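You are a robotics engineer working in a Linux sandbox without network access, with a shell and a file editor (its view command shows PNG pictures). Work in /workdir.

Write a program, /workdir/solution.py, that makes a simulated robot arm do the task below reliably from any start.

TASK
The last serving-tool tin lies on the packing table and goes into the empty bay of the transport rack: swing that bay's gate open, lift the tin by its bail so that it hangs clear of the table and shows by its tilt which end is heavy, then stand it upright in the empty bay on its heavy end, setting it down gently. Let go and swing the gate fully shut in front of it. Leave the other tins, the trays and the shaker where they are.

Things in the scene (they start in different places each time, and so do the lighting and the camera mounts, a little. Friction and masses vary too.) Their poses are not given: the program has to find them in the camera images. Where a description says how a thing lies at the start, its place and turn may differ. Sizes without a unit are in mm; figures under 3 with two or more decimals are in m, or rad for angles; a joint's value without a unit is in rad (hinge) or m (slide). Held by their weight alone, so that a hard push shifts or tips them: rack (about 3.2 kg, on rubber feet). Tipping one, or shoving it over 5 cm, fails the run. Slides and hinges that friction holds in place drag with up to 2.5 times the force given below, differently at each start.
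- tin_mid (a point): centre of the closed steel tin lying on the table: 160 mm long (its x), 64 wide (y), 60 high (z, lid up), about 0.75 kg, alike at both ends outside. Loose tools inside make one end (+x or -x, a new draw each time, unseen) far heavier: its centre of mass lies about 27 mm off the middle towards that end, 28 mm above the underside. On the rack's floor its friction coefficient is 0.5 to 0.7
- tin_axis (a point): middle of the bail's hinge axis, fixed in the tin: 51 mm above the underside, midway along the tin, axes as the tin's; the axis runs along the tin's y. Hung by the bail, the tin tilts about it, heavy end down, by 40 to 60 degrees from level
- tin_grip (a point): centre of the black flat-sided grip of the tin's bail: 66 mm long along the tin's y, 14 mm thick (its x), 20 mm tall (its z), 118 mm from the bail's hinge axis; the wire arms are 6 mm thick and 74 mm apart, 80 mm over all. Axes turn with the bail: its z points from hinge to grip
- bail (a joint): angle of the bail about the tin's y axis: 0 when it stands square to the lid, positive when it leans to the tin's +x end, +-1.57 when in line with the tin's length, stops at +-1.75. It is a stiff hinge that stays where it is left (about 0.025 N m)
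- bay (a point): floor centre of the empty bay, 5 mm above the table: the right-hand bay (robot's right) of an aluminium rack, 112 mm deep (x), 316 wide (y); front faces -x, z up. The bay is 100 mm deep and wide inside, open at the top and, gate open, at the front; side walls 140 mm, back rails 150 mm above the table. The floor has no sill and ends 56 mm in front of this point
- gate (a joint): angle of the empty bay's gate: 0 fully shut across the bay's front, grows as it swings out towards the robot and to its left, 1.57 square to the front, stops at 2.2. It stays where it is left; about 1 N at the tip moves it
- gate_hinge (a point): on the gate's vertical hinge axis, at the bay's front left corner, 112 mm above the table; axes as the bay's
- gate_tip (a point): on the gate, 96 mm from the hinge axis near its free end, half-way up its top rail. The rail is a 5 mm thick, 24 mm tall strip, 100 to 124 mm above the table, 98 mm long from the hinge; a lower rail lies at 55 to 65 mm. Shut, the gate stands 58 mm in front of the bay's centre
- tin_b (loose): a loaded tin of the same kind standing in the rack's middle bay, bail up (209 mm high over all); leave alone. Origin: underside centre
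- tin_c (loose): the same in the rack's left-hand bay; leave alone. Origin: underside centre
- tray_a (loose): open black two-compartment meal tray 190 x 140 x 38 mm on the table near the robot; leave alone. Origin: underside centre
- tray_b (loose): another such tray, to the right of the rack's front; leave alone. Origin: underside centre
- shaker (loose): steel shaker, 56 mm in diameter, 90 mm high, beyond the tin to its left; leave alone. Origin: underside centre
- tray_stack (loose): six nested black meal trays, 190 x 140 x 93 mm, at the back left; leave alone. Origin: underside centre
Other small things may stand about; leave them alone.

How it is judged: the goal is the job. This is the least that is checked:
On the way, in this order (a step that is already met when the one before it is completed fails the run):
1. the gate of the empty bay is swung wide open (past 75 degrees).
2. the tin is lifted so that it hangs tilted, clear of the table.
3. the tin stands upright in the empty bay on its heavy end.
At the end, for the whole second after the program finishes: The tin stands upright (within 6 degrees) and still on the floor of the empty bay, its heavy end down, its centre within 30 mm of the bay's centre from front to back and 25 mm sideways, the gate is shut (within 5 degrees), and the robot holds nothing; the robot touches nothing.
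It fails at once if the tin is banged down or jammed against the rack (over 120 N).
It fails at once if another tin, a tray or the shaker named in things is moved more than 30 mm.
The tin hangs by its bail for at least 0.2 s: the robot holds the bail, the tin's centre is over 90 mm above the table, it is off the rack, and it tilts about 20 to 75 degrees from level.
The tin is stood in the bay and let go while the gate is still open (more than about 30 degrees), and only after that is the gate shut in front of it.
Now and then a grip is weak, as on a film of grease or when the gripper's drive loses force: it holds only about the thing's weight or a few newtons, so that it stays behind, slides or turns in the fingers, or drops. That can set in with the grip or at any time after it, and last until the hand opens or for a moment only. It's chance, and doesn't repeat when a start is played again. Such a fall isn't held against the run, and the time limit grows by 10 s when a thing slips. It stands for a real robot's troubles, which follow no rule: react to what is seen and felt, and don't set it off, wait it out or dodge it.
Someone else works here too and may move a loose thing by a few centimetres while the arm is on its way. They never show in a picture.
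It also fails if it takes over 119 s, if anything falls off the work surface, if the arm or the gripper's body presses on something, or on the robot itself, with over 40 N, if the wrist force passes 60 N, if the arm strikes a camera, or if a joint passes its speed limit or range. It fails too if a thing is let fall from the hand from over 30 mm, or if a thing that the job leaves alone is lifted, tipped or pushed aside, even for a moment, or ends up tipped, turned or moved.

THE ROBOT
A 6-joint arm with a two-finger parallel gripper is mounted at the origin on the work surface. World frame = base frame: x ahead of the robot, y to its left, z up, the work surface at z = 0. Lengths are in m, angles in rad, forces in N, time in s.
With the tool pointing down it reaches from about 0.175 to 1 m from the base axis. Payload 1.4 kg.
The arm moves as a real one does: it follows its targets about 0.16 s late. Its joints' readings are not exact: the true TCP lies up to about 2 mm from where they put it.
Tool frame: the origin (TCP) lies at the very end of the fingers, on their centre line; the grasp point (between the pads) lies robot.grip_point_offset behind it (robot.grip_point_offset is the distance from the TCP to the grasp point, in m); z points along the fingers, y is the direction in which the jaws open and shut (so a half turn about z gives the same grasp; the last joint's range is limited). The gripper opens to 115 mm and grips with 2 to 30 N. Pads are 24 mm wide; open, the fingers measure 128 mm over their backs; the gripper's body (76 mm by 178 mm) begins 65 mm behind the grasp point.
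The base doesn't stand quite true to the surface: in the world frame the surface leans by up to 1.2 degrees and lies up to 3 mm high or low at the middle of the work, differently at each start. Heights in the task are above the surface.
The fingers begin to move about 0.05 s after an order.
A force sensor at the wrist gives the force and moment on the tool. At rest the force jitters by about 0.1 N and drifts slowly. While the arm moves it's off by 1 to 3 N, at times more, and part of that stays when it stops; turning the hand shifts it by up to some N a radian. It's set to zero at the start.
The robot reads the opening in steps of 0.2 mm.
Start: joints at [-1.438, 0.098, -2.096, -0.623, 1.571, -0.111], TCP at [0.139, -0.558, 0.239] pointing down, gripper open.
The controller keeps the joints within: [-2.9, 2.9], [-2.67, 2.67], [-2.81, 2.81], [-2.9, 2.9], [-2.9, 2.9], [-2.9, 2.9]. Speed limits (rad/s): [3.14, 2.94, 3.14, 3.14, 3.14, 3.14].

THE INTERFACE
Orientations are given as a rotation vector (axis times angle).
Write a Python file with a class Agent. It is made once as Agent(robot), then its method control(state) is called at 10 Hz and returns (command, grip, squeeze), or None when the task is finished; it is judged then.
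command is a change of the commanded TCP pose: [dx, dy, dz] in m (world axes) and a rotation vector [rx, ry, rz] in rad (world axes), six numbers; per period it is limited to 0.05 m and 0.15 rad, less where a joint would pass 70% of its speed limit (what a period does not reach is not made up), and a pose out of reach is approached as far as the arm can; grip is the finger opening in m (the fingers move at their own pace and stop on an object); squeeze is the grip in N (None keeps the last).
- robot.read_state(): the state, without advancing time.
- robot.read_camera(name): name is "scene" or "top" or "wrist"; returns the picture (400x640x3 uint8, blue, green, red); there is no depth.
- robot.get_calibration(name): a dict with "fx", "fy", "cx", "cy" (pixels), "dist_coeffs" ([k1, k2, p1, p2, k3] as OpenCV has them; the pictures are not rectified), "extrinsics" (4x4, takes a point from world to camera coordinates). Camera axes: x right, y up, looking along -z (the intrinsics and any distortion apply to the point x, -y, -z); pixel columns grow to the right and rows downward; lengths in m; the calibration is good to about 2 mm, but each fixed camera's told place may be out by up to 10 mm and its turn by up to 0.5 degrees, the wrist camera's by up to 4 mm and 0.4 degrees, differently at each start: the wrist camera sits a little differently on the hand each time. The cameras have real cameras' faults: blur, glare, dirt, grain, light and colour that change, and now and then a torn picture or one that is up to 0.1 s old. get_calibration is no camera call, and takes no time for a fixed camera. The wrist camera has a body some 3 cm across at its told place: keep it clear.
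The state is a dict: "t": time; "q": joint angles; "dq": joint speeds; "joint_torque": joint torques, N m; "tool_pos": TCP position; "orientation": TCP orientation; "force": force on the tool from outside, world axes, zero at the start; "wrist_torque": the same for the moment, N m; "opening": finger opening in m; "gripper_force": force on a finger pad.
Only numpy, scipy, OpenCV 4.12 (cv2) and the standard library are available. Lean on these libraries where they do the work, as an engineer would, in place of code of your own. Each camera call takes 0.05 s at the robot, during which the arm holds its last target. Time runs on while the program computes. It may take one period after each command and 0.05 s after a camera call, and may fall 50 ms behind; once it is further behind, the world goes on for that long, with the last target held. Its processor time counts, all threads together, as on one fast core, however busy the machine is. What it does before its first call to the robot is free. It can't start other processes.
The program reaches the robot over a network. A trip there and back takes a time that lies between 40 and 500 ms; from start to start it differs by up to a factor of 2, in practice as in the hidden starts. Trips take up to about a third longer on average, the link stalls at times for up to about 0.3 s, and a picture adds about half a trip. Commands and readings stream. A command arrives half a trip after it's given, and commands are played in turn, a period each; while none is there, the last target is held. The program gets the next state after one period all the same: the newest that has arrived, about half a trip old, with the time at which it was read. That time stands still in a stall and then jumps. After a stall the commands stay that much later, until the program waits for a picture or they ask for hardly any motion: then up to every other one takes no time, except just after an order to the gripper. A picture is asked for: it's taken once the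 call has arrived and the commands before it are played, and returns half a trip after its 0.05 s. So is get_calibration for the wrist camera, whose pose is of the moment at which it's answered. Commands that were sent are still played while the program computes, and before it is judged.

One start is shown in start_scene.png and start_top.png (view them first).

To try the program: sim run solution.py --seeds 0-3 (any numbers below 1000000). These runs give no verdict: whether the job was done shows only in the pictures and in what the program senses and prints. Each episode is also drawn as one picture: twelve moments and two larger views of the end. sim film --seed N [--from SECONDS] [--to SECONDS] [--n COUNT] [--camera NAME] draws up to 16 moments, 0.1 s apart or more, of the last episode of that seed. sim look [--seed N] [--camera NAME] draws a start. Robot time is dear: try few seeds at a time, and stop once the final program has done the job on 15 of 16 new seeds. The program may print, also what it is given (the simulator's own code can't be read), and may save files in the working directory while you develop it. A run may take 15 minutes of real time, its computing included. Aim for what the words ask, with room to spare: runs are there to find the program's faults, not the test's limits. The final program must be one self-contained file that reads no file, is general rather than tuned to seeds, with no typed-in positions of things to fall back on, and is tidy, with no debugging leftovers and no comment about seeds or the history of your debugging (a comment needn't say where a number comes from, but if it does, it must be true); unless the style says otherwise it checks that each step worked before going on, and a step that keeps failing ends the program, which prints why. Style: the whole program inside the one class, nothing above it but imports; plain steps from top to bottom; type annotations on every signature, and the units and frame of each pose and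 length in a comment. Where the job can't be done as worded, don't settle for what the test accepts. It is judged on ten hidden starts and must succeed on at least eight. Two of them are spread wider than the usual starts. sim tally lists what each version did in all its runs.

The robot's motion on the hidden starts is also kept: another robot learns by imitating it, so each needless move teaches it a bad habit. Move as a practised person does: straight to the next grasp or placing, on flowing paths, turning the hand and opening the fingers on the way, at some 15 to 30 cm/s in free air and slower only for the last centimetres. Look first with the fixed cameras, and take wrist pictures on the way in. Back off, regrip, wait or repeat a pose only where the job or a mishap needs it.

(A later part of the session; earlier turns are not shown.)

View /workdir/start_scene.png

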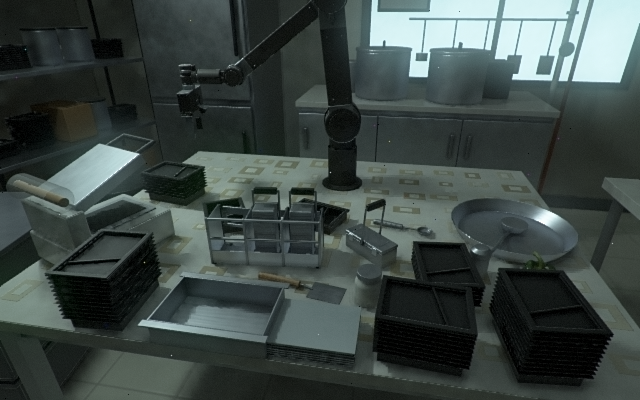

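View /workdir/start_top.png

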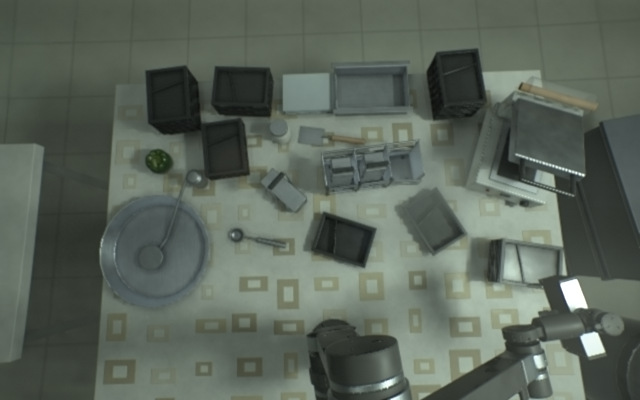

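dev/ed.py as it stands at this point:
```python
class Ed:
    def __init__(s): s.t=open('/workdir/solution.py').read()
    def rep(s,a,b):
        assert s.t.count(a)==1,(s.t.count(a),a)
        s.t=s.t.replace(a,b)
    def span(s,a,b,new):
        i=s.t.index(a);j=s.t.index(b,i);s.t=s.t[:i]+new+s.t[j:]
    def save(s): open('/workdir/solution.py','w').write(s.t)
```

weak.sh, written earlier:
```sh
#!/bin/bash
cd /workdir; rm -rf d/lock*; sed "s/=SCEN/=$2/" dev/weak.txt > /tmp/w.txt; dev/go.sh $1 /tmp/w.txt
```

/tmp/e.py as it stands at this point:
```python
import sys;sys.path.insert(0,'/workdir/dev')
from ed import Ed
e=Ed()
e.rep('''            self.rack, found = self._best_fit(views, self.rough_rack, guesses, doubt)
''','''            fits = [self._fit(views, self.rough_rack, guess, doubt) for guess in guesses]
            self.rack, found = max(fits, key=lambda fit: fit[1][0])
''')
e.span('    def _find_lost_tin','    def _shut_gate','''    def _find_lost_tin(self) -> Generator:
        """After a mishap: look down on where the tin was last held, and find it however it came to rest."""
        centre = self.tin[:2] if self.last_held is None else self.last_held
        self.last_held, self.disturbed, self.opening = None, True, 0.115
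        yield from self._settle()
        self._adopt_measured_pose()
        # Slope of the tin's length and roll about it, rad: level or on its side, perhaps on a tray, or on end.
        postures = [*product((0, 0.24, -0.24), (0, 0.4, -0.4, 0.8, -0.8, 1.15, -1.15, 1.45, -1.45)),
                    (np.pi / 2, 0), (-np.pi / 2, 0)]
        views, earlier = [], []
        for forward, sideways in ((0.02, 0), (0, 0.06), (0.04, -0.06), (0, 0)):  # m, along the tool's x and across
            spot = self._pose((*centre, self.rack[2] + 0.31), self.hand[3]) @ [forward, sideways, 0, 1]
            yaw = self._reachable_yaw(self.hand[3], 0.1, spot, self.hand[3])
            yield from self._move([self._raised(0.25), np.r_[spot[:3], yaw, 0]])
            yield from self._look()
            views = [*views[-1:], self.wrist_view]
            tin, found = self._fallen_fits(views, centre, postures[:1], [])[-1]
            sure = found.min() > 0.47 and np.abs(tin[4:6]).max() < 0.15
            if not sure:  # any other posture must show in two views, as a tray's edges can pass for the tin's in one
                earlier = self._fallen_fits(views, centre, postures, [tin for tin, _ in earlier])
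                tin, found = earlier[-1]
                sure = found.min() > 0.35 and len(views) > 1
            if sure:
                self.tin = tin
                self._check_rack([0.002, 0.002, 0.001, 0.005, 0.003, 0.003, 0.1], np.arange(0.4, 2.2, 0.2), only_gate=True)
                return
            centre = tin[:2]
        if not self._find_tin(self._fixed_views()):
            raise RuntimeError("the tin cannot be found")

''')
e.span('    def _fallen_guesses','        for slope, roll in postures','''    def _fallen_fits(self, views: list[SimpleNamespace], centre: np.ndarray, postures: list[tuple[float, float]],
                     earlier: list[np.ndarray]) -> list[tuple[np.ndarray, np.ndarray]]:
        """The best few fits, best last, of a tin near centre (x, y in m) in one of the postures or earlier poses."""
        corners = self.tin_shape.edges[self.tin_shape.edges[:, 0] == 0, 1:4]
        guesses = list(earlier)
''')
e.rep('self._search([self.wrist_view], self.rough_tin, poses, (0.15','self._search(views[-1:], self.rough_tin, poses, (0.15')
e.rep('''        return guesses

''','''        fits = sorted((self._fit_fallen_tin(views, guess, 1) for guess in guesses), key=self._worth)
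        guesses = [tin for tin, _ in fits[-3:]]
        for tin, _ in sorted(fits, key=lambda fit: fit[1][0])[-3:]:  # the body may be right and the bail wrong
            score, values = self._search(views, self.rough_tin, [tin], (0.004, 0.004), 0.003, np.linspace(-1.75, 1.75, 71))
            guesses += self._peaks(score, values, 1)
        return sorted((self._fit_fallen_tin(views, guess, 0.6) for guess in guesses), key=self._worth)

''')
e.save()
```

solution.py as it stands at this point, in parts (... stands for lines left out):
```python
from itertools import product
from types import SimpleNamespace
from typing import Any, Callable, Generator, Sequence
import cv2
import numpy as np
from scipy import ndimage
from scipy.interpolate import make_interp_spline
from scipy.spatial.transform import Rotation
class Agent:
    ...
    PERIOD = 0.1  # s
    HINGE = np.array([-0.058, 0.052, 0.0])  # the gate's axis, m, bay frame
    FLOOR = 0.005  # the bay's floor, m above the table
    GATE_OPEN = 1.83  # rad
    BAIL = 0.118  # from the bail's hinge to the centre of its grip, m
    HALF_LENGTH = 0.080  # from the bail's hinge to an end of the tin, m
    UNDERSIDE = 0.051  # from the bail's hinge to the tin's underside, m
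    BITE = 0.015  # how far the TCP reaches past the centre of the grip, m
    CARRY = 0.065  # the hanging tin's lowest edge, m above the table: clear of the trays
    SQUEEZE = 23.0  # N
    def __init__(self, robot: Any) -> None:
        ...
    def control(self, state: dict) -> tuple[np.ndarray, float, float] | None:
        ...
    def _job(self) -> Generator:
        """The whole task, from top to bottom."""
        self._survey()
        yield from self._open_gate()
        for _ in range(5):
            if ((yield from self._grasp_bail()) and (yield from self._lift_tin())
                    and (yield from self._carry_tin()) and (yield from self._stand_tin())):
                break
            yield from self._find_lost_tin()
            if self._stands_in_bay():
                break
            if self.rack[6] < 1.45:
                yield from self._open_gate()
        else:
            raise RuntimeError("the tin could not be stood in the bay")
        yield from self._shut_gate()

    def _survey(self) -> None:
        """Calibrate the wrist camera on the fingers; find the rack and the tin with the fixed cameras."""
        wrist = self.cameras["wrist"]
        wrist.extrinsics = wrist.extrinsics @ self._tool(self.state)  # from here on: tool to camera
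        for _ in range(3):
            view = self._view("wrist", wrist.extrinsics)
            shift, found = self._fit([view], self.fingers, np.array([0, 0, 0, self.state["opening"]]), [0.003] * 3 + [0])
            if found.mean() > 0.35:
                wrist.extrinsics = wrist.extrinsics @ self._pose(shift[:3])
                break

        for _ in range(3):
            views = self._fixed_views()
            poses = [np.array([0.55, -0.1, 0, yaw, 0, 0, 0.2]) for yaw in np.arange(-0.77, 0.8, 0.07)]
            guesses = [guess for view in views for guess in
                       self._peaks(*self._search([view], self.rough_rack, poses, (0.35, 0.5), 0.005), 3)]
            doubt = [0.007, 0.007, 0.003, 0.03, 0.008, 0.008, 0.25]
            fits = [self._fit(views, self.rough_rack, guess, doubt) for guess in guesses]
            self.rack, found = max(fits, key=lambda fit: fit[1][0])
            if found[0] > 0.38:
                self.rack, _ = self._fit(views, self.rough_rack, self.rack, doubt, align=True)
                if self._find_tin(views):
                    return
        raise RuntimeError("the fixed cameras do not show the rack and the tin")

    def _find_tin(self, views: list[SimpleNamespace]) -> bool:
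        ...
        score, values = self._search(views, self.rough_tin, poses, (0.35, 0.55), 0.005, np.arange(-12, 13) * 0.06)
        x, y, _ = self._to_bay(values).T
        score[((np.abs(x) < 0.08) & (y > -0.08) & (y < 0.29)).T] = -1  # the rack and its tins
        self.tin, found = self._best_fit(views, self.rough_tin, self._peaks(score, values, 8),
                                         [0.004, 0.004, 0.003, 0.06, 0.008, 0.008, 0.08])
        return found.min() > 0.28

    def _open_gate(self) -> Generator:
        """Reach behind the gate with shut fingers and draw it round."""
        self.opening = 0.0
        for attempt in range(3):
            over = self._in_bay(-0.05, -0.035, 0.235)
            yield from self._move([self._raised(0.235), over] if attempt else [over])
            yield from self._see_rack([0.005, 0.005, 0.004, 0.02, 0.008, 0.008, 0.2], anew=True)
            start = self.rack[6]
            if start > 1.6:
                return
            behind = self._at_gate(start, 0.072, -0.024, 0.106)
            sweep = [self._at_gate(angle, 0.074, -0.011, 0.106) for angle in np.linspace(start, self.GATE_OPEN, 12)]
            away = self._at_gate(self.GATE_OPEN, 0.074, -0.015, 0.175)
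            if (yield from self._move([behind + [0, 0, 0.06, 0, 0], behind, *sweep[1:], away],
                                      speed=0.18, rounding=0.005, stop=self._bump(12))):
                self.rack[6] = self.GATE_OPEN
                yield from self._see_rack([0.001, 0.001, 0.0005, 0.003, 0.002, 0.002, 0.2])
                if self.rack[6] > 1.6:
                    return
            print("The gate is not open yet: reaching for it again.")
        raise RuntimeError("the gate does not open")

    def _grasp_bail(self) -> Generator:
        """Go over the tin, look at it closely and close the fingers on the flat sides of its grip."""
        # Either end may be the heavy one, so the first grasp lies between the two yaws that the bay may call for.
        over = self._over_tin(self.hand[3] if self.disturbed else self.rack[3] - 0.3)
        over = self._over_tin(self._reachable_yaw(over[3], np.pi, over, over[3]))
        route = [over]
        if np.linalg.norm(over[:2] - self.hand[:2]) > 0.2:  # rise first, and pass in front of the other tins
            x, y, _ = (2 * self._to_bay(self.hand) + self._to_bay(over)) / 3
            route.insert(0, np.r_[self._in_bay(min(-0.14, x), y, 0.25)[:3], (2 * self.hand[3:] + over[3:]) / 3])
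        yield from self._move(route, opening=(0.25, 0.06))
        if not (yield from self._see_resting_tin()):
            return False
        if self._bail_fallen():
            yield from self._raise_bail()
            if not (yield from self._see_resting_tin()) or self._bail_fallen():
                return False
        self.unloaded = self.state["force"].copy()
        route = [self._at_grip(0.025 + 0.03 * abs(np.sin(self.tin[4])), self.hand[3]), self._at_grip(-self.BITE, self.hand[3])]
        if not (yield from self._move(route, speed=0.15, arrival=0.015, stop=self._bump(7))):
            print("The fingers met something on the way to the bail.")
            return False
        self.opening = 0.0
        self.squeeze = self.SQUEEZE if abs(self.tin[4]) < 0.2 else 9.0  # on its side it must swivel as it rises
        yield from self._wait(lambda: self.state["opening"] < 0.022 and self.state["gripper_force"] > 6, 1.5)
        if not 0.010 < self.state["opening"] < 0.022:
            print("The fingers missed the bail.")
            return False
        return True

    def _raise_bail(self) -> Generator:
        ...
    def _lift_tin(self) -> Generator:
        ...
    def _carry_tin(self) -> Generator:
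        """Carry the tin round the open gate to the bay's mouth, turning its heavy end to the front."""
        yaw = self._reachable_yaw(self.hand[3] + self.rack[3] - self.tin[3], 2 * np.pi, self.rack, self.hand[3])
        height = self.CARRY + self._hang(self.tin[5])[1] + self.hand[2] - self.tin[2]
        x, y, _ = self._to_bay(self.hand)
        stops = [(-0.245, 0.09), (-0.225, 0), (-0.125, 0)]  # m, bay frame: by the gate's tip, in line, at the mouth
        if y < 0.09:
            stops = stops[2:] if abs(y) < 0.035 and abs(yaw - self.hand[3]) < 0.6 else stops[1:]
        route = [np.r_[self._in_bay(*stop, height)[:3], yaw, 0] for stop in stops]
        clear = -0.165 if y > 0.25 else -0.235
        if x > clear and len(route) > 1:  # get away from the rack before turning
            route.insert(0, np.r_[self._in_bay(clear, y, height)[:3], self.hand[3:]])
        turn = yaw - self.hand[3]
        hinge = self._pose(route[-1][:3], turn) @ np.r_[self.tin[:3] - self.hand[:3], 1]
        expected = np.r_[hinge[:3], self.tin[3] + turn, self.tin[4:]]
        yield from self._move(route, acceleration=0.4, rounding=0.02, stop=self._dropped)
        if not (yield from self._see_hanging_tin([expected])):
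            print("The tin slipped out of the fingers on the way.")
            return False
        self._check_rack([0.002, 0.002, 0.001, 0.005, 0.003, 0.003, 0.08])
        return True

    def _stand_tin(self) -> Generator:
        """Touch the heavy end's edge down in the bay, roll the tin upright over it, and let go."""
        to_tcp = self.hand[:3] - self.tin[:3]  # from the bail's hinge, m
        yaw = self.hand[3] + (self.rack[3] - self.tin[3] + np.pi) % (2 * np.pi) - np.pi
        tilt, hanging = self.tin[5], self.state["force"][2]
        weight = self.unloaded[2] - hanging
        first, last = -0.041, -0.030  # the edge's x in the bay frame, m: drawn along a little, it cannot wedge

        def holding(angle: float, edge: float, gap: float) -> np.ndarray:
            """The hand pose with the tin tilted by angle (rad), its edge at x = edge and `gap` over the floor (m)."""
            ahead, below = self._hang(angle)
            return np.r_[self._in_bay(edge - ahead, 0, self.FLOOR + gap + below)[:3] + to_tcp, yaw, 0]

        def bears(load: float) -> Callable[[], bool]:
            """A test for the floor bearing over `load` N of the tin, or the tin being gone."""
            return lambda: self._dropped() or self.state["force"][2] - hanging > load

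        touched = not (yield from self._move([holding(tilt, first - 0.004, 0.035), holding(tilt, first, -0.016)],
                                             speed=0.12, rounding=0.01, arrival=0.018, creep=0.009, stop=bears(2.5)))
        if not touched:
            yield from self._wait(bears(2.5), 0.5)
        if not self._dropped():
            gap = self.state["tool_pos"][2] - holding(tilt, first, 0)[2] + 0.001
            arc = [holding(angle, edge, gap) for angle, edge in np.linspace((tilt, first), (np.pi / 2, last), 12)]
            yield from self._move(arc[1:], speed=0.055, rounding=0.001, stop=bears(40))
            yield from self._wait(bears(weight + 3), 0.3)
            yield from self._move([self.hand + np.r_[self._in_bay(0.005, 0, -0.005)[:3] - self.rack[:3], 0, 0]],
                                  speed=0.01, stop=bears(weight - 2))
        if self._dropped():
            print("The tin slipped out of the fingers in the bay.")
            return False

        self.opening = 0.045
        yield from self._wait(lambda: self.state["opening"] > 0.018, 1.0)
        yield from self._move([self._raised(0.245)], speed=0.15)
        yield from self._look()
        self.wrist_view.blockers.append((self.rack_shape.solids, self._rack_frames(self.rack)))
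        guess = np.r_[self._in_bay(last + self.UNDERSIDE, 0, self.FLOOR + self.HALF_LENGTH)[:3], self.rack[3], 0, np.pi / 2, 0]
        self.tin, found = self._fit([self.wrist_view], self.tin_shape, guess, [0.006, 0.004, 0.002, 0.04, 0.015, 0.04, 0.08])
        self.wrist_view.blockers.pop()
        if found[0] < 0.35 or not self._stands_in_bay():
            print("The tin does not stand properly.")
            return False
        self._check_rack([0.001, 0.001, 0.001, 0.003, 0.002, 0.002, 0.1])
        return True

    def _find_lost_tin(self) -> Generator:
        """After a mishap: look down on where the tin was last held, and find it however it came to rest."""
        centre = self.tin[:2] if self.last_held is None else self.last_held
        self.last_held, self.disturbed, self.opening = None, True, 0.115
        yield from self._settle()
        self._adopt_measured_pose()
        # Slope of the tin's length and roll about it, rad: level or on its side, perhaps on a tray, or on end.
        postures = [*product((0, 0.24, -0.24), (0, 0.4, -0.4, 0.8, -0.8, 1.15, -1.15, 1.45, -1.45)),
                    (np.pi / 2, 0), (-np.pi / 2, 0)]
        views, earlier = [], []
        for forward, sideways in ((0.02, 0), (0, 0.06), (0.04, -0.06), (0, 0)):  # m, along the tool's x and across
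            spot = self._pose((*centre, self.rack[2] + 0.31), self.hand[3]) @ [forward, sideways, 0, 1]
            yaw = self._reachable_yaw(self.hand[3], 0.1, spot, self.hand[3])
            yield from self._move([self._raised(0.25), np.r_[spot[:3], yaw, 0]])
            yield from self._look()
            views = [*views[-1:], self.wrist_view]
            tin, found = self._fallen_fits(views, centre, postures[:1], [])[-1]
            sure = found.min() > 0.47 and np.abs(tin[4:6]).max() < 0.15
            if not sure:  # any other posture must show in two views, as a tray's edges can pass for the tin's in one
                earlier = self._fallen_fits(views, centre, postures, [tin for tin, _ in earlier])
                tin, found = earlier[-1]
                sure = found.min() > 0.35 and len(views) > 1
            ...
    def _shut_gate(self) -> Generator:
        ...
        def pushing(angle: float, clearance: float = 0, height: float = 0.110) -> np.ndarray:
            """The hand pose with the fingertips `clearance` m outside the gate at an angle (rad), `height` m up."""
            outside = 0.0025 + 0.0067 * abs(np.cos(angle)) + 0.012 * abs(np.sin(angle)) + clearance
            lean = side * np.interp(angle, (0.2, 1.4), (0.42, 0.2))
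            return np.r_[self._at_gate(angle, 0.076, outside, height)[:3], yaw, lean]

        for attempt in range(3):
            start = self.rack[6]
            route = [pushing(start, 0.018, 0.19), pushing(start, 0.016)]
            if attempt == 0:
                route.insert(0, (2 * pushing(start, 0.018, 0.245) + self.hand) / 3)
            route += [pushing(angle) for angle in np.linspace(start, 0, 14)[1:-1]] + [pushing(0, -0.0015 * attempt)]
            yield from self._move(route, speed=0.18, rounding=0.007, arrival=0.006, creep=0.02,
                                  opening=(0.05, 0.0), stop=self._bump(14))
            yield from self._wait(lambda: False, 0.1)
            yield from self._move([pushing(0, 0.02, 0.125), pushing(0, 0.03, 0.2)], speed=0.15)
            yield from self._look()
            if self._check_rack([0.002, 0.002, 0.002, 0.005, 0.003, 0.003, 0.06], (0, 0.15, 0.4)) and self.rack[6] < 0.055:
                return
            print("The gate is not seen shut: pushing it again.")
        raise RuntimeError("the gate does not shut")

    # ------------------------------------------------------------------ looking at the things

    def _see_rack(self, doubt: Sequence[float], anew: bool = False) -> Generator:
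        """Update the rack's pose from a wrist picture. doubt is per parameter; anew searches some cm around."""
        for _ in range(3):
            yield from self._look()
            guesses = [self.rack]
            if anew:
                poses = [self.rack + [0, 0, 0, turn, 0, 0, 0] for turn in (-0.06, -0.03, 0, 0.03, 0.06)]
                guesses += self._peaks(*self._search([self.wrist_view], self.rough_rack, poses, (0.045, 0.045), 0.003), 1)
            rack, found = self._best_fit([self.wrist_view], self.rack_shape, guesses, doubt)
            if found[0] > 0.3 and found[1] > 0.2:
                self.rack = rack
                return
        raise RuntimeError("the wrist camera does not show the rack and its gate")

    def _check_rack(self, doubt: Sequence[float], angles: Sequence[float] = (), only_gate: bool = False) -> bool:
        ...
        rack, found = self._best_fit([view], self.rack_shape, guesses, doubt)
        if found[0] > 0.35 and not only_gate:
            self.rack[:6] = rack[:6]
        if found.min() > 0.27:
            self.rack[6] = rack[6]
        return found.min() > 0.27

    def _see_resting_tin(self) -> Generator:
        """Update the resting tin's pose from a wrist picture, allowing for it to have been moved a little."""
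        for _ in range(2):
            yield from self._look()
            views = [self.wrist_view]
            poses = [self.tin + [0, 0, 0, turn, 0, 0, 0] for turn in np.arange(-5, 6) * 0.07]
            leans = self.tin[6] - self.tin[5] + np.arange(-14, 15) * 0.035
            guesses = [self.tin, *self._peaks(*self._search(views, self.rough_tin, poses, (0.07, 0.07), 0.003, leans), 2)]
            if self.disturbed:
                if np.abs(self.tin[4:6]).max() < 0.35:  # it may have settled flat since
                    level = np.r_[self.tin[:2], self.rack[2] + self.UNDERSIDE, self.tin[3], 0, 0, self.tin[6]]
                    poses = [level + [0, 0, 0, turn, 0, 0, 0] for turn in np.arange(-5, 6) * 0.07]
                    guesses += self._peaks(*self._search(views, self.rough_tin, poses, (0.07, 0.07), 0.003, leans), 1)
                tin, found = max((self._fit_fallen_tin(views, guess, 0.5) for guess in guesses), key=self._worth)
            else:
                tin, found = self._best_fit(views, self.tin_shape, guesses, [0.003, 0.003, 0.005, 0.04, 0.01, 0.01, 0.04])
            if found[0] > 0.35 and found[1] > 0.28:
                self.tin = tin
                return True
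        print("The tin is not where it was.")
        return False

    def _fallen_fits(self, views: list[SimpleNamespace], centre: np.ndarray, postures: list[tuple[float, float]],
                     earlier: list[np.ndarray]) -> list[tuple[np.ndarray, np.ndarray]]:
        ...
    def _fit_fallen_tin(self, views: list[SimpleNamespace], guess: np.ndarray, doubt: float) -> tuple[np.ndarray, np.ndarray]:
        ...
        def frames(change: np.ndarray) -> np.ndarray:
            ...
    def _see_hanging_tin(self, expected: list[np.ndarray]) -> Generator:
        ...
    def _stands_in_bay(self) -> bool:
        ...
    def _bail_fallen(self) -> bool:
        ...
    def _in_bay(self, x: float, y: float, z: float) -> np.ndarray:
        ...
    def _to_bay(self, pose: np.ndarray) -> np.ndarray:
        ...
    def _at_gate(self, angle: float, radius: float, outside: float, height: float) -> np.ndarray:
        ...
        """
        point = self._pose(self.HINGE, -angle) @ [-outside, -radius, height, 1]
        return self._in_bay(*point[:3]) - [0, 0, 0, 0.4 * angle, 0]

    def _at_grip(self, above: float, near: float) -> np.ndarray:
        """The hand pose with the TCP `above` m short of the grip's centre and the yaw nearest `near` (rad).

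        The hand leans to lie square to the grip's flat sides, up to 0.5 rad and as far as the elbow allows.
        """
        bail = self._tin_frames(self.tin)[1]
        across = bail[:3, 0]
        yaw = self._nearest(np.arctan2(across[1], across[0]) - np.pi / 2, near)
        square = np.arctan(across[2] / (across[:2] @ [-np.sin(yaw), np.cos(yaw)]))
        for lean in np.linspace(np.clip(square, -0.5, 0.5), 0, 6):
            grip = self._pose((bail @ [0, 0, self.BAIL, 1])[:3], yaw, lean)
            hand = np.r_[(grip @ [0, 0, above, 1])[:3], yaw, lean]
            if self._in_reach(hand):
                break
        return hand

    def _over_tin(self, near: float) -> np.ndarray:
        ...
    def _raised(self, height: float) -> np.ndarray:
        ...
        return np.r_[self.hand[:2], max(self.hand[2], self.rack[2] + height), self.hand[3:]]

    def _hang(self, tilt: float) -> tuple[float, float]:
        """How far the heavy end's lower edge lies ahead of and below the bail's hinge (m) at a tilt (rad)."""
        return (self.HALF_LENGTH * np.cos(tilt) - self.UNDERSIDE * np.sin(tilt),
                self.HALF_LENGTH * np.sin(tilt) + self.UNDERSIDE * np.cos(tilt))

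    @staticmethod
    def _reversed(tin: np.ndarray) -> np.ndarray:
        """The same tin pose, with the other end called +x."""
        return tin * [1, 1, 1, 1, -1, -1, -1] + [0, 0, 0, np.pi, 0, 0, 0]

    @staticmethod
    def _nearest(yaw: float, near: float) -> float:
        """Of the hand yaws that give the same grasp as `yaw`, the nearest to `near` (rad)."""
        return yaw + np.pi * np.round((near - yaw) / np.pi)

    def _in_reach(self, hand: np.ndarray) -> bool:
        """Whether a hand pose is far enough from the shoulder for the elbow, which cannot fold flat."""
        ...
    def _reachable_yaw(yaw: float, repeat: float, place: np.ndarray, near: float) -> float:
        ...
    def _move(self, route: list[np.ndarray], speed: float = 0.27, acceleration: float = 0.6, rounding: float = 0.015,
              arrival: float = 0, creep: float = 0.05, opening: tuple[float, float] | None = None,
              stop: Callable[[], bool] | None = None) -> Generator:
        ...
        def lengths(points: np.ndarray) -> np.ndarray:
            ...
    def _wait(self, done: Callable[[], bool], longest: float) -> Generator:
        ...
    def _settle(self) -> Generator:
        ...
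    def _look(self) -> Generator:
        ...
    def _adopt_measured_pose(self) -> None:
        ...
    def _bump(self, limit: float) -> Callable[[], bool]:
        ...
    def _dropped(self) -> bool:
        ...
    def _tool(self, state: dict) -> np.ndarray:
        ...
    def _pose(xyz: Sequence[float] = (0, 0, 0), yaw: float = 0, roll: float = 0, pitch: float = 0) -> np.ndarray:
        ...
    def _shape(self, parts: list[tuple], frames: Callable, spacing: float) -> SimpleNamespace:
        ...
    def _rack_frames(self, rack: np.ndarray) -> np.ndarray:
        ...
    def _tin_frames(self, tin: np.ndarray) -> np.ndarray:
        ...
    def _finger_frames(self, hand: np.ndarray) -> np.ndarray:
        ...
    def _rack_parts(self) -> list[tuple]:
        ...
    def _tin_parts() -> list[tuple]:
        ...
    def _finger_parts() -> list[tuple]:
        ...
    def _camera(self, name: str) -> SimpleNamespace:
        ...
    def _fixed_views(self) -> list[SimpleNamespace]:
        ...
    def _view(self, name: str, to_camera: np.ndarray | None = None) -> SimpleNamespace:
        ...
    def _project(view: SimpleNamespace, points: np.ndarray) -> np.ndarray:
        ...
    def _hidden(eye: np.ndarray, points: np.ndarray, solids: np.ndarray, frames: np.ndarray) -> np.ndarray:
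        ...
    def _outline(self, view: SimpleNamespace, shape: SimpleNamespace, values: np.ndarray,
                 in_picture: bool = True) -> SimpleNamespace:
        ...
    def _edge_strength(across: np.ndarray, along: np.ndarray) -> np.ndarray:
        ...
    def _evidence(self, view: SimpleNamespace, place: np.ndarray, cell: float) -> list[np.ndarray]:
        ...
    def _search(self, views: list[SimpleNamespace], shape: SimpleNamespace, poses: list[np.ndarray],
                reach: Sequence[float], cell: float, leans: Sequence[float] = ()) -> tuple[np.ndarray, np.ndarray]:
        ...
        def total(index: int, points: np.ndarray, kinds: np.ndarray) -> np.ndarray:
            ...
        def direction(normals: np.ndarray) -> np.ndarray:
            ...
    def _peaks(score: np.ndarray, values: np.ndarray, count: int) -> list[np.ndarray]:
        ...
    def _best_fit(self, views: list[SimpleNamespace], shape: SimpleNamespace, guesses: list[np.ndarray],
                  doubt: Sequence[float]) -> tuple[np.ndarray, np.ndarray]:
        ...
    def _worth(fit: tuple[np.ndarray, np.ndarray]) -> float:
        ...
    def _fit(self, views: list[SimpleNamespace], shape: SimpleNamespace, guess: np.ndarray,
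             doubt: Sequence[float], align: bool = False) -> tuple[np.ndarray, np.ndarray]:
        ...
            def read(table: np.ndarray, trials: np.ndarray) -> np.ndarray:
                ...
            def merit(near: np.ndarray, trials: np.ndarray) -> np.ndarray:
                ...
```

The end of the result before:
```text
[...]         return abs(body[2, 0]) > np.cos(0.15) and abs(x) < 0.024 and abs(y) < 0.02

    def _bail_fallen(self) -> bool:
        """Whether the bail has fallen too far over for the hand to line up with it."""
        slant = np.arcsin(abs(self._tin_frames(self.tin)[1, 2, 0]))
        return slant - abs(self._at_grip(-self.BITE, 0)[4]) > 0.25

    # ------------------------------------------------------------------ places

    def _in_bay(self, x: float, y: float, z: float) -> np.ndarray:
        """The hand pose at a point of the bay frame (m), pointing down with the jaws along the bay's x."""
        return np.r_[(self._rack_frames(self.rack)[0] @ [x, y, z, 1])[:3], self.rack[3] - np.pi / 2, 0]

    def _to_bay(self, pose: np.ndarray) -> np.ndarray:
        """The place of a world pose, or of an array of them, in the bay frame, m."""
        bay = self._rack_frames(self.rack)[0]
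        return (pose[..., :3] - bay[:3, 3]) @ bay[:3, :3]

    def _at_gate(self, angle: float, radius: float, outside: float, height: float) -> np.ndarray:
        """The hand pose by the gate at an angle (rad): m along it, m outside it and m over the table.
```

```bash
cd /workdir; cat > /tmp/e.py <<'E'
import sys;sys.path.insert(0,'/workdir/dev')
from ed import Ed
e=Ed()
e.span('    def _open_gate','    def _grasp_bail','''    def _open_gate(self) -> Generator:
        """Reach behind the gate with shut fingers and draw it round."""
        self.opening = 0.0
        for attempt in range(3):
            over = self._in_bay(-0.05, -0.035, 0.235)
            yield from self._move([self._raised(0.235), over] if attempt else [over])
            yield from self._see_rack()
            start = self.rack[6]
            if start > 1.6:
                return
            behind = self._at_gate(start, 0.072, -0.024, 0.106)
            sweep = [self._at_gate(angle, 0.074, -0.011, 0.106) for angle in np.linspace(start, self.GATE_OPEN, 12)]
            away = self._at_gate(self.GATE_OPEN, 0.074, -0.015, 0.175)
            if (yield from self._move([behind + [0, 0, 0.06, 0, 0], behind, *sweep[1:], away],
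                                      speed=0.18, rounding=0.005, stop=self._bump(12))):
                self.rack[6] = self.GATE_OPEN
                yield from self._look()
                if self._check_rack(0.5) and self.rack[6] > 1.6:
                    return
            print("The gate is not seen open: going back to it.")
        raise RuntimeError("the gate does not open")

''')
e.span('    def _see_rack','    def _see_resting_tin','''    def _see_rack(self) -> Generator:
        """Measure the rack's pose in a wrist picture, searching some cm around where it is expected."""
        for attempt in range(3):
            yield from self._look()
            views = [self.wrist_view]
            poses = [self.rack + [0, 0, 0, turn, 0, 0, 0] for turn in (-0.06, -0.03, 0, 0.03, 0.06)]
            guesses = [self.rack, *self._peaks(*self._search(views, self.rough_rack, poses, (0.045, 0.045), 0.003), 1)]
            if attempt:  # the gate may stand anywhere
                guesses = [np.r_[guess[:6], angle] for guess in guesses for angle in np.arange(0.1, 2.2, 0.3)]
            rack, found = self._best_fit(views, self.rack_shape, guesses, [0.005, 0.005, 0.004, 0.02, 0.008, 0.008, 0.2])
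            if found[0] > 0.33 and found[1] > (0.27, 0.24, 0.2)[attempt]:
                self.rack = rack
                return
        raise RuntimeError("the wrist camera does not show the rack and its gate")

    def _check_rack(self, leeway: float, angles: Sequence[float] = ()) -> bool:
        """Refine the rack's pose in the last wrist view, past the tin, and say whether the gate was seen.

        leeway scales how far the rack may be shifted; angles (rad) are gate angles to try in place of the known one.
        """
        view = self.wrist_view
        view.blockers.append((self.tin_shape.solids + [0, 0, 0, 0, 0.004, 0.004, 0.004], self._tin_frames(self.tin)))
        guesses = [np.r_[self.rack[:6], angle] for angle in angles] or [self.rack]
        doubt = np.r_[leeway * np.array([0.002, 0.002, 0.0012, 0.005, 0.003, 0.003]), 0.09]
        rack, found = self._best_fit([view], self.rack_shape, guesses, doubt)
        if found[0] > 0.33:
            self.rack[:6] = rack[:6]
        if found.min() > 0.23:
            self.rack[6] = rack[6]
        return found.min() > 0.23

''')
e.rep('self._check_rack([0.002, 0.002, 0.001, 0.005, 0.003, 0.003, 0.08])','self._check_rack(1)')
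e.rep('self._check_rack([0.001, 0.001, 0.001, 0.003, 0.002, 0.002, 0.1])','self._check_rack(0.5)')
e.rep('''                self._check_rack([0.002, 0.002, 0.001, 0.005, 0.003, 0.003, 0.1], np.arange(0.4, 2.2, 0.2), only_gate=True)
''','''                x, y, _ = self._to_bay(tin)
                if np.hypot(x + 0.11, y - 0.06) < 0.2:  # near enough to have knocked the gate
                    self._check_rack(0.3, np.arange(0.4, 2.2, 0.2))
''')
e.span('            yield from self._wait(lambda: False','            print("The gate is not seen shut','''            yield np.zeros(6)  # the arm lags: let it reach the stop
            yield from self._move([pushing(0, 0.02, 0.125), pushing(0, 0.03, 0.2)], speed=0.15)
            for _ in range(2):
                yield from self._look()
                if self._check_rack(1, (0, 0.15, 0.4)) and self.rack[6] < 0.055:
                    return
''')
e.span('    def _stand_tin','    def _find_lost_tin','''    def _stand_tin(self) -> Generator:
        """Touch the heavy end's edge down in the bay and roll the tin upright over it."""
        to_tcp = self.hand[:3] - self.tin[:3]  # from the bail's hinge, m
        yaw = self.hand[3] + (self.rack[3] - self.tin[3] + np.pi) % (2 * np.pi) - np.pi
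        tilt, hanging = self.tin[5], self.state["force"][2]
        weight = self.unloaded[2] - hanging
        first, last = -0.041, -0.030  # the edge's x in the bay frame, m: drawn along a little, it cannot wedge
        felt = [hanging]  # the upward force in each period of the descent, N

        def holding(angle: float, edge: float, gap: float) -> np.ndarray:
            """The hand pose with the tin tilted by angle (rad), its edge at x = edge and `gap` over the floor (m)."""
            ahead, below = self._hang(angle)
            return np.r_[self._in_bay(edge - ahead, 0, self.FLOOR + gap + below)[:3] + to_tcp, yaw, 0]

        def gap_now() -> float:
            """The edge's height over the floor as seen, m."""
            return self.state["tool_pos"][2] - holding(tilt, first, 0)[2]

        def bears(load: float) -> bool:
            """Whether the floor bears over `load` N of the tin, or the tin is gone."""
            return self._dropped() or self.state["force"][2] - hanging > load

        def touches() -> bool:
            """Whether the edge has landed. A small jump in force counts only in the slow, quiet last stretch."""
            felt.append(self.state["force"][2])
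            return bears(6) or (gap_now() < 0.004 and felt[-1] - np.median(felt[-7:-1]) > 2.2)

        if (yield from self._move([holding(tilt, first - 0.004, 0.035), holding(tilt, first, -0.016)],
                                  speed=0.12, rounding=0.01, arrival=0.018, creep=0.009, stop=touches)):
            yield from self._wait(touches, 0.5)
        gap = gap_now() + 0.001
        arc = [holding(angle, edge, gap) for angle, edge in np.linspace((tilt, first), (np.pi / 2, last), 12)]
        yield from self._move(arc[1:], speed=0.055, rounding=0.001, stop=lambda: bears(35))
        yield from self._wait(lambda: bears(weight + 3), 0.3)
        if (yield from self._move([holding(np.pi / 2, last + 0.008, gap - 0.01)], speed=0.01,
                                  stop=lambda: bears(weight - 2))):
            yield from self._wait(lambda: bears(weight - 2), 0.5)
        if self._dropped():
            print("The tin slipped out of the fingers in the bay.")
            return False
        if not bears(1):
            raise RuntimeError("the bay's floor does not take the tin's weight")
        return True

    def _release_tin(self) -> Generator:
        """Let go, rise clear of the bail and check that the tin stands where it should."""
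        self.opening = 0.045
        yield from self._wait(lambda: self.state["opening"] > 0.018, 1.0)
        yield from self._move([self._raised(0.245)], speed=0.15)
        guess = np.r_[self._in_bay(0.021, 0, self.FLOOR + self.HALF_LENGTH)[:3], self.rack[3], 0, np.pi / 2, 0]
        for _ in range(2):
            yield from self._look()
            view = self.wrist_view
            view.blockers.append((self.rack_shape.solids, self._rack_frames(self.rack)))
            self.tin, found = self._fit([view], self.tin_shape, guess, [0.006, 0.004, 0.002, 0.04, 0.015, 0.04, 0.08])
            view.blockers.pop()
            if found[0] > 0.33 and self._stands_in_bay():
                self._check_rack(0.5)
                return True
        print("The tin does not stand properly.")
        return False

''')
e.rep('''            if ((yield from self._grasp_bail()) and (yield from self._lift_tin())
                    and (yield from self._carry_tin()) and (yield from self._stand_tin())):''','''            if ((yield from self._grasp_bail())
                    and (yield from self._lift_tin())
                    and (yield from self._carry_tin())
                    and (yield from self._stand_tin())
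                    and (yield from self._release_tin())):''')
e.rep('''            if self._in_reach(hand):''','''            if self._in_reach(hand) and self._clears_tins(hand):''')
e.rep('up to 0.5 rad and as far as the elbow allows.','up to 0.5 rad and as far as there is room.')
e.rep('''    @staticmethod
    def _reachable_yaw''','''    def _clears_tins(self, hand: np.ndarray) -> bool:
        """Whether the gripper's body, at a hand pose, stays off the bails of the two tins in the rack."""
        face = np.array([(x, y, 0.0765, 1) for x in (-0.038, 0, 0.038) for y in np.linspace(-0.089, 0.089, 9)])  # m
        x, y, z = self._to_bay(face @ self._pose(hand[:3], hand[3], hand[4]).T).T
        return not ((x > -0.06) & (x < 0.015) & (y > 0.045) & (y < 0.27) & (z < 0.225)).any()

    @staticmethod
    def _reachable_yaw''')
e.rep('''            if found.mean() > 0.35:
                wrist.extrinsics = wrist.extrinsics @ self._pose(shift[:3])
                break
''','''            if found.mean() > 0.35:
                wrist.extrinsics = wrist.extrinsics @ self._pose(shift[:3])
                break
        else:
            print("The fingers do not show well: the wrist camera keeps its told place.")
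''')
e.rep('sure = found.min() > 0.47 and','sure = found[0] > 0.52 and found[1] > 0.4 and')
e.rep('''        route = [self._at_grip(0.025 + 0.03 * abs(np.sin(self.tin[4])), self.hand[3]), self._at_grip(-self.BITE, self.hand[3])]
''','''        clear = 0.025 + 0.03 * abs(np.sin(self.tin[4]))  # m from the grip's centre to just above its top
        route = [self._at_grip(clear, self.hand[3]), self._at_grip(-self.BITE, self.hand[3])]
        if not self._in_reach(route[-1]):
            raise RuntimeError("the bail lies too near the robot's base")
''')
e.save()
E
python3 /tmp/e.py; dev/weak.sh 12-15 "[('_carry_tin',16,999),('_carry_tin',21,999),('_carry_tin',18,999),('_lift_tin',0,999)]" | grep -v rough_
```

```text
seed 12: ran (67.43 s, 23.17 s of it while the program computed)
  peaks (forces smoothed over 0.04 s; joint_speed as a share of its limit): {'wrist_N': 8.43, 'joint_speed': 0.33}
  printed:
    0.1 fingers [ 0.0002  0.0008 -0.0041  0.1151] [0.63 0.54]
    SCENARIO ('_carry_tin', 16, 999)
    5.3 rack_shape [ 0.6027 -0.1636  0.0035 -0.0829 -0.0052 -0.0213  0.2545] [0.57 0.48]
    8.6 rack_shape [ 0.603  -0.1625  0.0032 -0.0874 -0.0056 -0.019   1.8381] [0.5 0.3]
    12.6 tin_shape [0.4562 0.2238 0.0409 2.6999 0.0122 0.0028 0.1338] [0.64 0.6 ]
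    16.5 tin_shape [0.4557 0.222  0.1642 2.6947 0.0094 1.0353 0.0019] [0.55 0.36]
    WEAK at 18.1583
    The tin slipped out of the fingers on the way.
    20.5 tin_shape [ 0.4053 -0.0337  0.0437  1.0525  0.0325  0.3161  1.9946] [0.42 0.35]
    20.5 tin_shape [ 0.4404 -0.0283  0.0574 -0.2738  1.358   1.3253  2.792 ] [0.55 0.25]
    20.5 tin_shape [ 0.4409 -0.0272  0.0541 -0.298   1.2971  1.3569  2.8197] [0.57 0.22]
    36.3 tin_shape [ 0.4403 -0.0274  0.0593 -0.4344  1.2013  1.5039  0.3689] [0.47 0.65]
    36.3 rack_shape [ 0.6029 -0.1612  0.003  -0.0873 -0.0059 -0.0185  1.8151] [0.5  0.52]
    46.6 tin_shape [ 0.4385 -0.0235  0.0557 -0.4594  1.2197  1.521   0.3932] [0.49 0.66]
    46.6 tin_shape [ 0.4392 -0.0236  0.0581 -0.4331  1.1845  1.4989  0.3665] [0.49 0.63]
    51.8 tin_shape [ 0.4379 -0.0298  0.1552 -0.0937 -0.1061  0.996  -0.0063] [0.62 0.6 ]
    54.6 tin_shape [ 0.4731 -0.155   0.1604 -0.0902 -0.1112  0.9924 -0.0088] [0.55 0.62]
    54.6 rack_shape [ 0.604  -0.1619  0.0027 -0.0836 -0.0037 -0.0186  1.6799] [0.53 0.34]
    60.7 tin_shape [ 0.6252 -0.1704  0.0837 -0.0627  0.007   1.5479 -0.0045] [0.63 0.63]
    60.7 rack_shape [ 0.6041 -0.1643  0.0019 -0.0814 -0.0045 -0.0201  1.712 ] [0.66 0.4 ]
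    65.9 rack_shape [ 0.6026 -0.1641  0.0036 -0.0803 -0.0113 -0.0163 -0.0075] [0.53 0.49]
    Done: the tin stands in its bay on its heavy end, and the gate is shut.
    /workdir/d/run_225116680.pkl
    {'open_': 4.3, 'grasp': 2.7, 'lift_': 8.3, 'carry': 8.8, 'find_': 1.9, 'stand': 8.4, 'relea': 9.1, 'shut_': 7.4, '': 0.4} maxq6 2.06
seed 13: ran (52.88 s, 3.16 s of it while the program computed)
  peaks (forces smoothed over 0.04 s; joint_speed as a share of its limit): {'wrist_N': 8.54, 'joint_speed': 0.47}
  printed:
    0.1 fingers [-0.0012  0.0032 -0.0038  0.1151] [0.72 0.71]
    SCENARIO ('_carry_tin', 18, 999)
    5.9 rack_shape [ 0.6276 -0.1727 -0.0044 -0.0561  0.0042  0.0081  0.2777] [0.53 0.64]
    9.6 rack_shape [ 0.6275 -0.1714 -0.0055 -0.0598  0.0047  0.0096  1.8523] [0.47 0.38]
    13.7 tin_shape [ 0.4633  0.2955  0.0473  2.5883 -0.0025 -0.0035 -0.1653] [0.66 0.65]
    17.7 tin_shape [ 0.463   0.2938  0.1518  2.5821 -0.0057  0.987  -0.0015] [0.58 0.39]
    WEAK at 19.625
    The tin slipped out of the fingers on the way.
    22.4 tin_shape [ 0.3381 -0.0366  0.0623  0.7893  0.0821  0.1242 -1.6842] [0.53 0.35]
    22.4 tin_shape [ 0.3557 -0.0169  0.0473  0.8579  0.0248  0.0293 -1.1417] [0.65 0.68]
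    22.4 tin_shape [ 0.3353 -0.0384  0.0503  0.8505  0.1258  0.1364 -0.541 ] [0.48 0.38]
    22.4 tin_shape [ 0.3557 -0.0171  0.0472  0.8509  0.0323 -0.0632 -1.1459] [0.62 0.68]
    22.4 rack_shape [ 0.6283 -0.1712 -0.005  -0.0612  0.0048  0.0111  1.8405] [0.43 0.56]
    25.2 tin_shape [ 0.3558 -0.0154  0.0482  0.8515  0.0332  0.015  -1.1618] [0.62 0.6 ]
    25.2 tin_shape [ 0.3556 -0.0158  0.0478  0.8525  0.0313 -0.0108 -1.1452] [0.59 0.62]
    25.2 tin_shape [ 0.3733  0.0097  0.0372  0.8672  0.1514  0.0533 -1.5207] [0.51 0.44]
    25.2 tin_shape [ 0.3555 -0.016   0.0476  0.854   0.0295 -0.0227 -1.137 ] [0.57 0.61]
    The bail has fallen over: raising it.
    31.6 tin_shape [ 0.3583 -0.0156  0.0469  0.8837  0.0096 -0.001  -0.1759] [0.44 0.44]
    31.6 tin_shape [ 0.3766  0.0075  0.0451  0.8829  0.0096  0.0071 -0.3956] [0.67 0.63]
    31.6 tin_shape [ 0.3766  0.0076  0.0449  0.8828  0.0094  0.0057 -0.3962] [0.68 0.64]
    36.1 tin_shape [ 0.3771  0.01    0.1535  0.8755  0.0062  0.9883 -0.0248] [0.54 0.39]
    39.4 tin_shape [ 0.5076 -0.1646  0.1561 -0.0687  0.0009  0.9518 -0.0147] [0.43 0.44]
    39.4 rack_shape [ 0.6278 -0.1714 -0.0059 -0.0607  0.0059  0.007   1.8219] [0.52 0.37]
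    46.1 tin_shape [ 0.654  -0.174   0.0737 -0.0369  0.0007  1.5917 -0.0183] [0.61 0.5 ]
    46.1 rack_shape [ 0.6288 -0.1736 -0.0059 -0.0565  0.0062  0.0076  1.8431] [0.57 0.35]
    51.3 rack_shape [ 0.6271 -0.1733 -0.0045 -0.0584  0.0023  0.0131 -0.0064] [0.51 0.43]
    Done: the tin stands in its bay on its heavy end, and the gate is shut.
    /workdir/d/run_225084855.pkl
    {'open_': 5.9, 'grasp': 5.2, 'lift_': 8.6, 'carry': 9.2, 'find_': 3.1, 'stand': 8.9, 'relea': 6.3, 'shut_': 4.8, '': 0.8} maxq6 2.02
seed 14: ran (61.95 s, 14.91 s of it while the program computed)
  peaks (forces smoothed over 0.04 s; joint_speed as a share of its limit): {'wrist_N': 8.66, 'joint_speed': 0.46}
  printed:
    0.1 fingers [-0.0027  0.0022 -0.0025  0.1151] [0.61 0.63]
    SCENARIO ('_carry_tin', 21, 999)
    5.6 rack_shape [ 0.62   -0.19    0.0019  0.1186 -0.0088 -0.017   0.3249] [0.55 0.62]
    9.0 rack_shape [ 0.6204 -0.1885  0.0006  0.1162 -0.0084 -0.0163  1.8204] [0.46 0.28]
    12.5 tin_shape [0.4511 0.2832 0.0468 2.1232 0.0078 0.001  0.1142] [0.74 0.54]
    16.4 tin_shape [ 0.4495  0.2813  0.1541  2.1297  0.0126 -0.9201  0.0018] [0.59 0.26]
    WEAK at 18.5417
    The tin slipped out of the fingers on the way.
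    21.1 tin_shape [ 0.2895 -0.1264  0.0553  0.1061 -0.1505 -0.0167  1.236 ] [0.56 0.23]
    21.1 tin_shape [ 0.3177 -0.1165  0.0786 -0.012   0.0341  0.3838 -0.7073] [0.55 0.64]
    21.1 tin_shape [ 0.3199 -0.1157  0.0796  0.0044  0.0348  0.2605 -0.74  ] [0.53 0.61]
    21.1 tin_shape [ 0.2903 -0.1261  0.0561  0.0921 -0.1518  0.0031  1.7306] [0.51 0.25]
    21.1 tin_shape [ 0.3469 -0.1413  0.071   2.989  -1.243  -0.2371  1.0344] [0.49 0.61]
    21.1 tin_shape [ 0.3156 -0.1165  0.078  -0.0058  0.0258  0.3265 -0.6779] [0.52 0.64]
    21.1 tin_shape [ 0.3177 -0.1165  0.0786 -0.0118  0.0343  0.3836 -0.7074] [0.55 0.63]
    21.1 tin_shape [ 0.2883 -0.1244  0.0663  0.1114 -0.3142  0.1862  1.8147] [0.62 0.29]
    21.1 tin_shape [ 0.3147 -0.1234  0.0602  0.1052 -0.3164  0.0288 -1.6169] [0.69 0.29]
    27.7 tin_shape [ 0.314  -0.1211  0.0598  0.0824 -0.077   0.0354 -0.6474] [0.47 0.5 ]
    27.7 tin_shape [ 0.3138 -0.1214  0.0592  0.0847 -0.0807  0.0573 -0.6457] [0.49 0.5 ]
    27.7 tin_shape [ 0.3142 -0.121   0.0603  0.0756 -0.0726  0.0896 -0.6477] [0.49 0.5 ]
    27.7 tin_shape [ 0.3178 -0.1154  0.0795 -0.0209  0.0372  0.3906 -0.6978] [0.52 0.55]
    27.7 tin_shape [ 0.3179 -0.1154  0.0793 -0.0202  0.0371  0.391  -0.6989] [0.52 0.54]
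    27.7 tin_shape [ 0.3176 -0.1154  0.0792 -0.0206  0.0382  0.3828 -0.6972] [0.51 0.55]
    27.7 tin_shape [ 0.3176 -0.1154  0.0791 -0.0199  0.0366  0.3847 -0.6946] [0.51 0.55]
    27.7 rack_shape [ 0.6185 -0.1896  0.0004  0.1187 -0.009  -0.0166  1.9218] [0.35 0.55]
    36.9 tin_shape [ 0.3176 -0.115   0.0778 -0.0174  0.0342  0.3772 -0.6916] [0.49 0.61]
    36.9 tin_shape [ 0.317  -0.115   0.0775 -0.0177  0.0322  0.3617 -0.684 ] [0.49 0.6 ]
    The bail has fallen over: raising it.
    42.5 tin_shape [ 0.3132 -0.1148  0.0807 -0.0168 -0.1155  0.4337 -0.0777] [0.4  0.38]
    42.5 tin_shape [ 0.3337 -0.1157  0.0713 -0.0188  0.0082  0.3268 -0.2209] [0.52 0.72]
    46.4 tin_shape [ 0.3364 -0.1166  0.1555  3.1334 -0.0105 -0.9254  0.0123] [0.53 0.45]
    48.9 tin_shape [ 0.4937 -0.2034  0.1615  6.3924  0.0024  0.9472 -0.0284] [0.55 0.46]
    48.9 rack_shape [ 0.6186 -0.1874  0.0004  0.1221 -0.0053 -0.008   1.8453] [0.47 0.58]
    55.3 tin_shape [ 0.6449 -0.186   0.0874  0.1181 -0.0189  1.5486 -0.0503] [0.68 0.66]
    55.3 rack_shape [ 0.6184 -0.1902  0.0004  0.1248 -0.0044 -0.008   1.8593] [0.51 0.45]
    60.5 rack_shape [ 0.6179 -0.1892  0.0005  0.1231 -0.0076 -0.0047  0.0022] [0.39 0.38]
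    Done: the tin stands in its bay on its heavy end, and the gate is shut.
    /workdir/d/run_225106322.pkl
    {'open_': 4.9, 'grasp': 6.0, 'lift_': 8.6, 'carry': 9.3, 'find_': 2.3, 'stand': 9.1, 'relea': 5.5, 'shut_': 4.7, '': 0.4} maxq6 2.35
seed 15: ran (41.33 s, 2.42 s of it while the program computed)
  peaks (forces smoothed over 0.04 s; joint_speed as a share of its limit): {'wrist_N': 10.55, 'joint_speed': 0.36}
  printed:
    0.1 fingers [-0.0005 -0.0024 -0.0042  0.1151] [0.6  0.59]
    SCENARIO ('_lift_tin', 0, 999)
    6.5 rack_shape [ 0.589  -0.0399 -0.0037 -0.1278  0.0238 -0.0152  0.1928] [0.62 0.46]
    10.2 rack_shape [ 0.5903 -0.0397 -0.0042 -0.1277  0.0224 -0.0156  1.8283] [0.45 0.24]
    13.4 tin_shape [0.4123 0.255  0.0435 1.0851 0.0006 0.0015 0.1486] [0.65 0.72]
    WEAK at 15.275
    The bail slipped out of the fingers during the lift.
    18.7 tin_shape [ 0.4134  0.2551  0.0456  1.0819  0.0291 -0.0352 -0.0031] [0.77 0.69]
    18.7 tin_shape [ 0.4134  0.2552  0.0455  1.0817  0.0277 -0.0364 -0.0036] [0.77 0.68]
    20.7 tin_shape [ 0.4133  0.2549  0.0451  1.0831  0.019  -0.0249 -0.0038] [0.77 0.72]
    20.7 tin_shape [ 0.4132  0.2548  0.0452  1.0808  0.0194 -0.0396 -0.0028] [0.77 0.72]
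    20.7 tin_shape [ 0.4133  0.2552  0.0456  1.084   0.011  -0.0009 -0.0058] [0.76 0.71]
    24.8 tin_shape [ 0.41    0.2556  0.1529  1.0788  0.0113  0.9158 -0.0003] [0.53 0.34]
    28.5 tin_shape [ 0.463  -0.0279  0.158  -0.1291  0.0139  0.9047 -0.0109] [0.51 0.36]
    28.5 rack_shape [ 0.5901 -0.0383 -0.0053 -0.1261  0.0251 -0.0153  1.8176] [0.56 0.35]
    34.4 tin_shape [ 0.6045 -0.0416  0.0843 -0.1078  0.009   1.5988  0.0306] [0.57 0.67]
    34.4 rack_shape [ 0.591  -0.0407 -0.0059 -0.1216  0.0246 -0.0148  1.8638] [0.64 0.48]
    39.8 rack_shape [ 0.5897 -0.0401 -0.0078 -0.1217  0.0184 -0.0114 -0.013 ] [0.51 0.47]
    Done: the tin stands in its bay on its heavy end, and the gate is shut.
    /workdir/d/run_225077528.pkl
    {'open_': 5.3, 'grasp': 2.4, 'lift_': 7.7, 'find_': 1.9, 'carry': 9.0, 'stand': 10.7, 'relea': 4.0, 'shut_': 5.9, '': 0.4} maxq6 2.36
seed 12 drawn, picture: /workdir/pics/film_36_12.png
seed 13 drawn, picture: /workdir/pics/film_36_13.png
seed 14 drawn, picture: /workdir/pics/film_36_14.png
seed 15 drawn, picture: /workdir/pics/film_36_15.png
4 run
```

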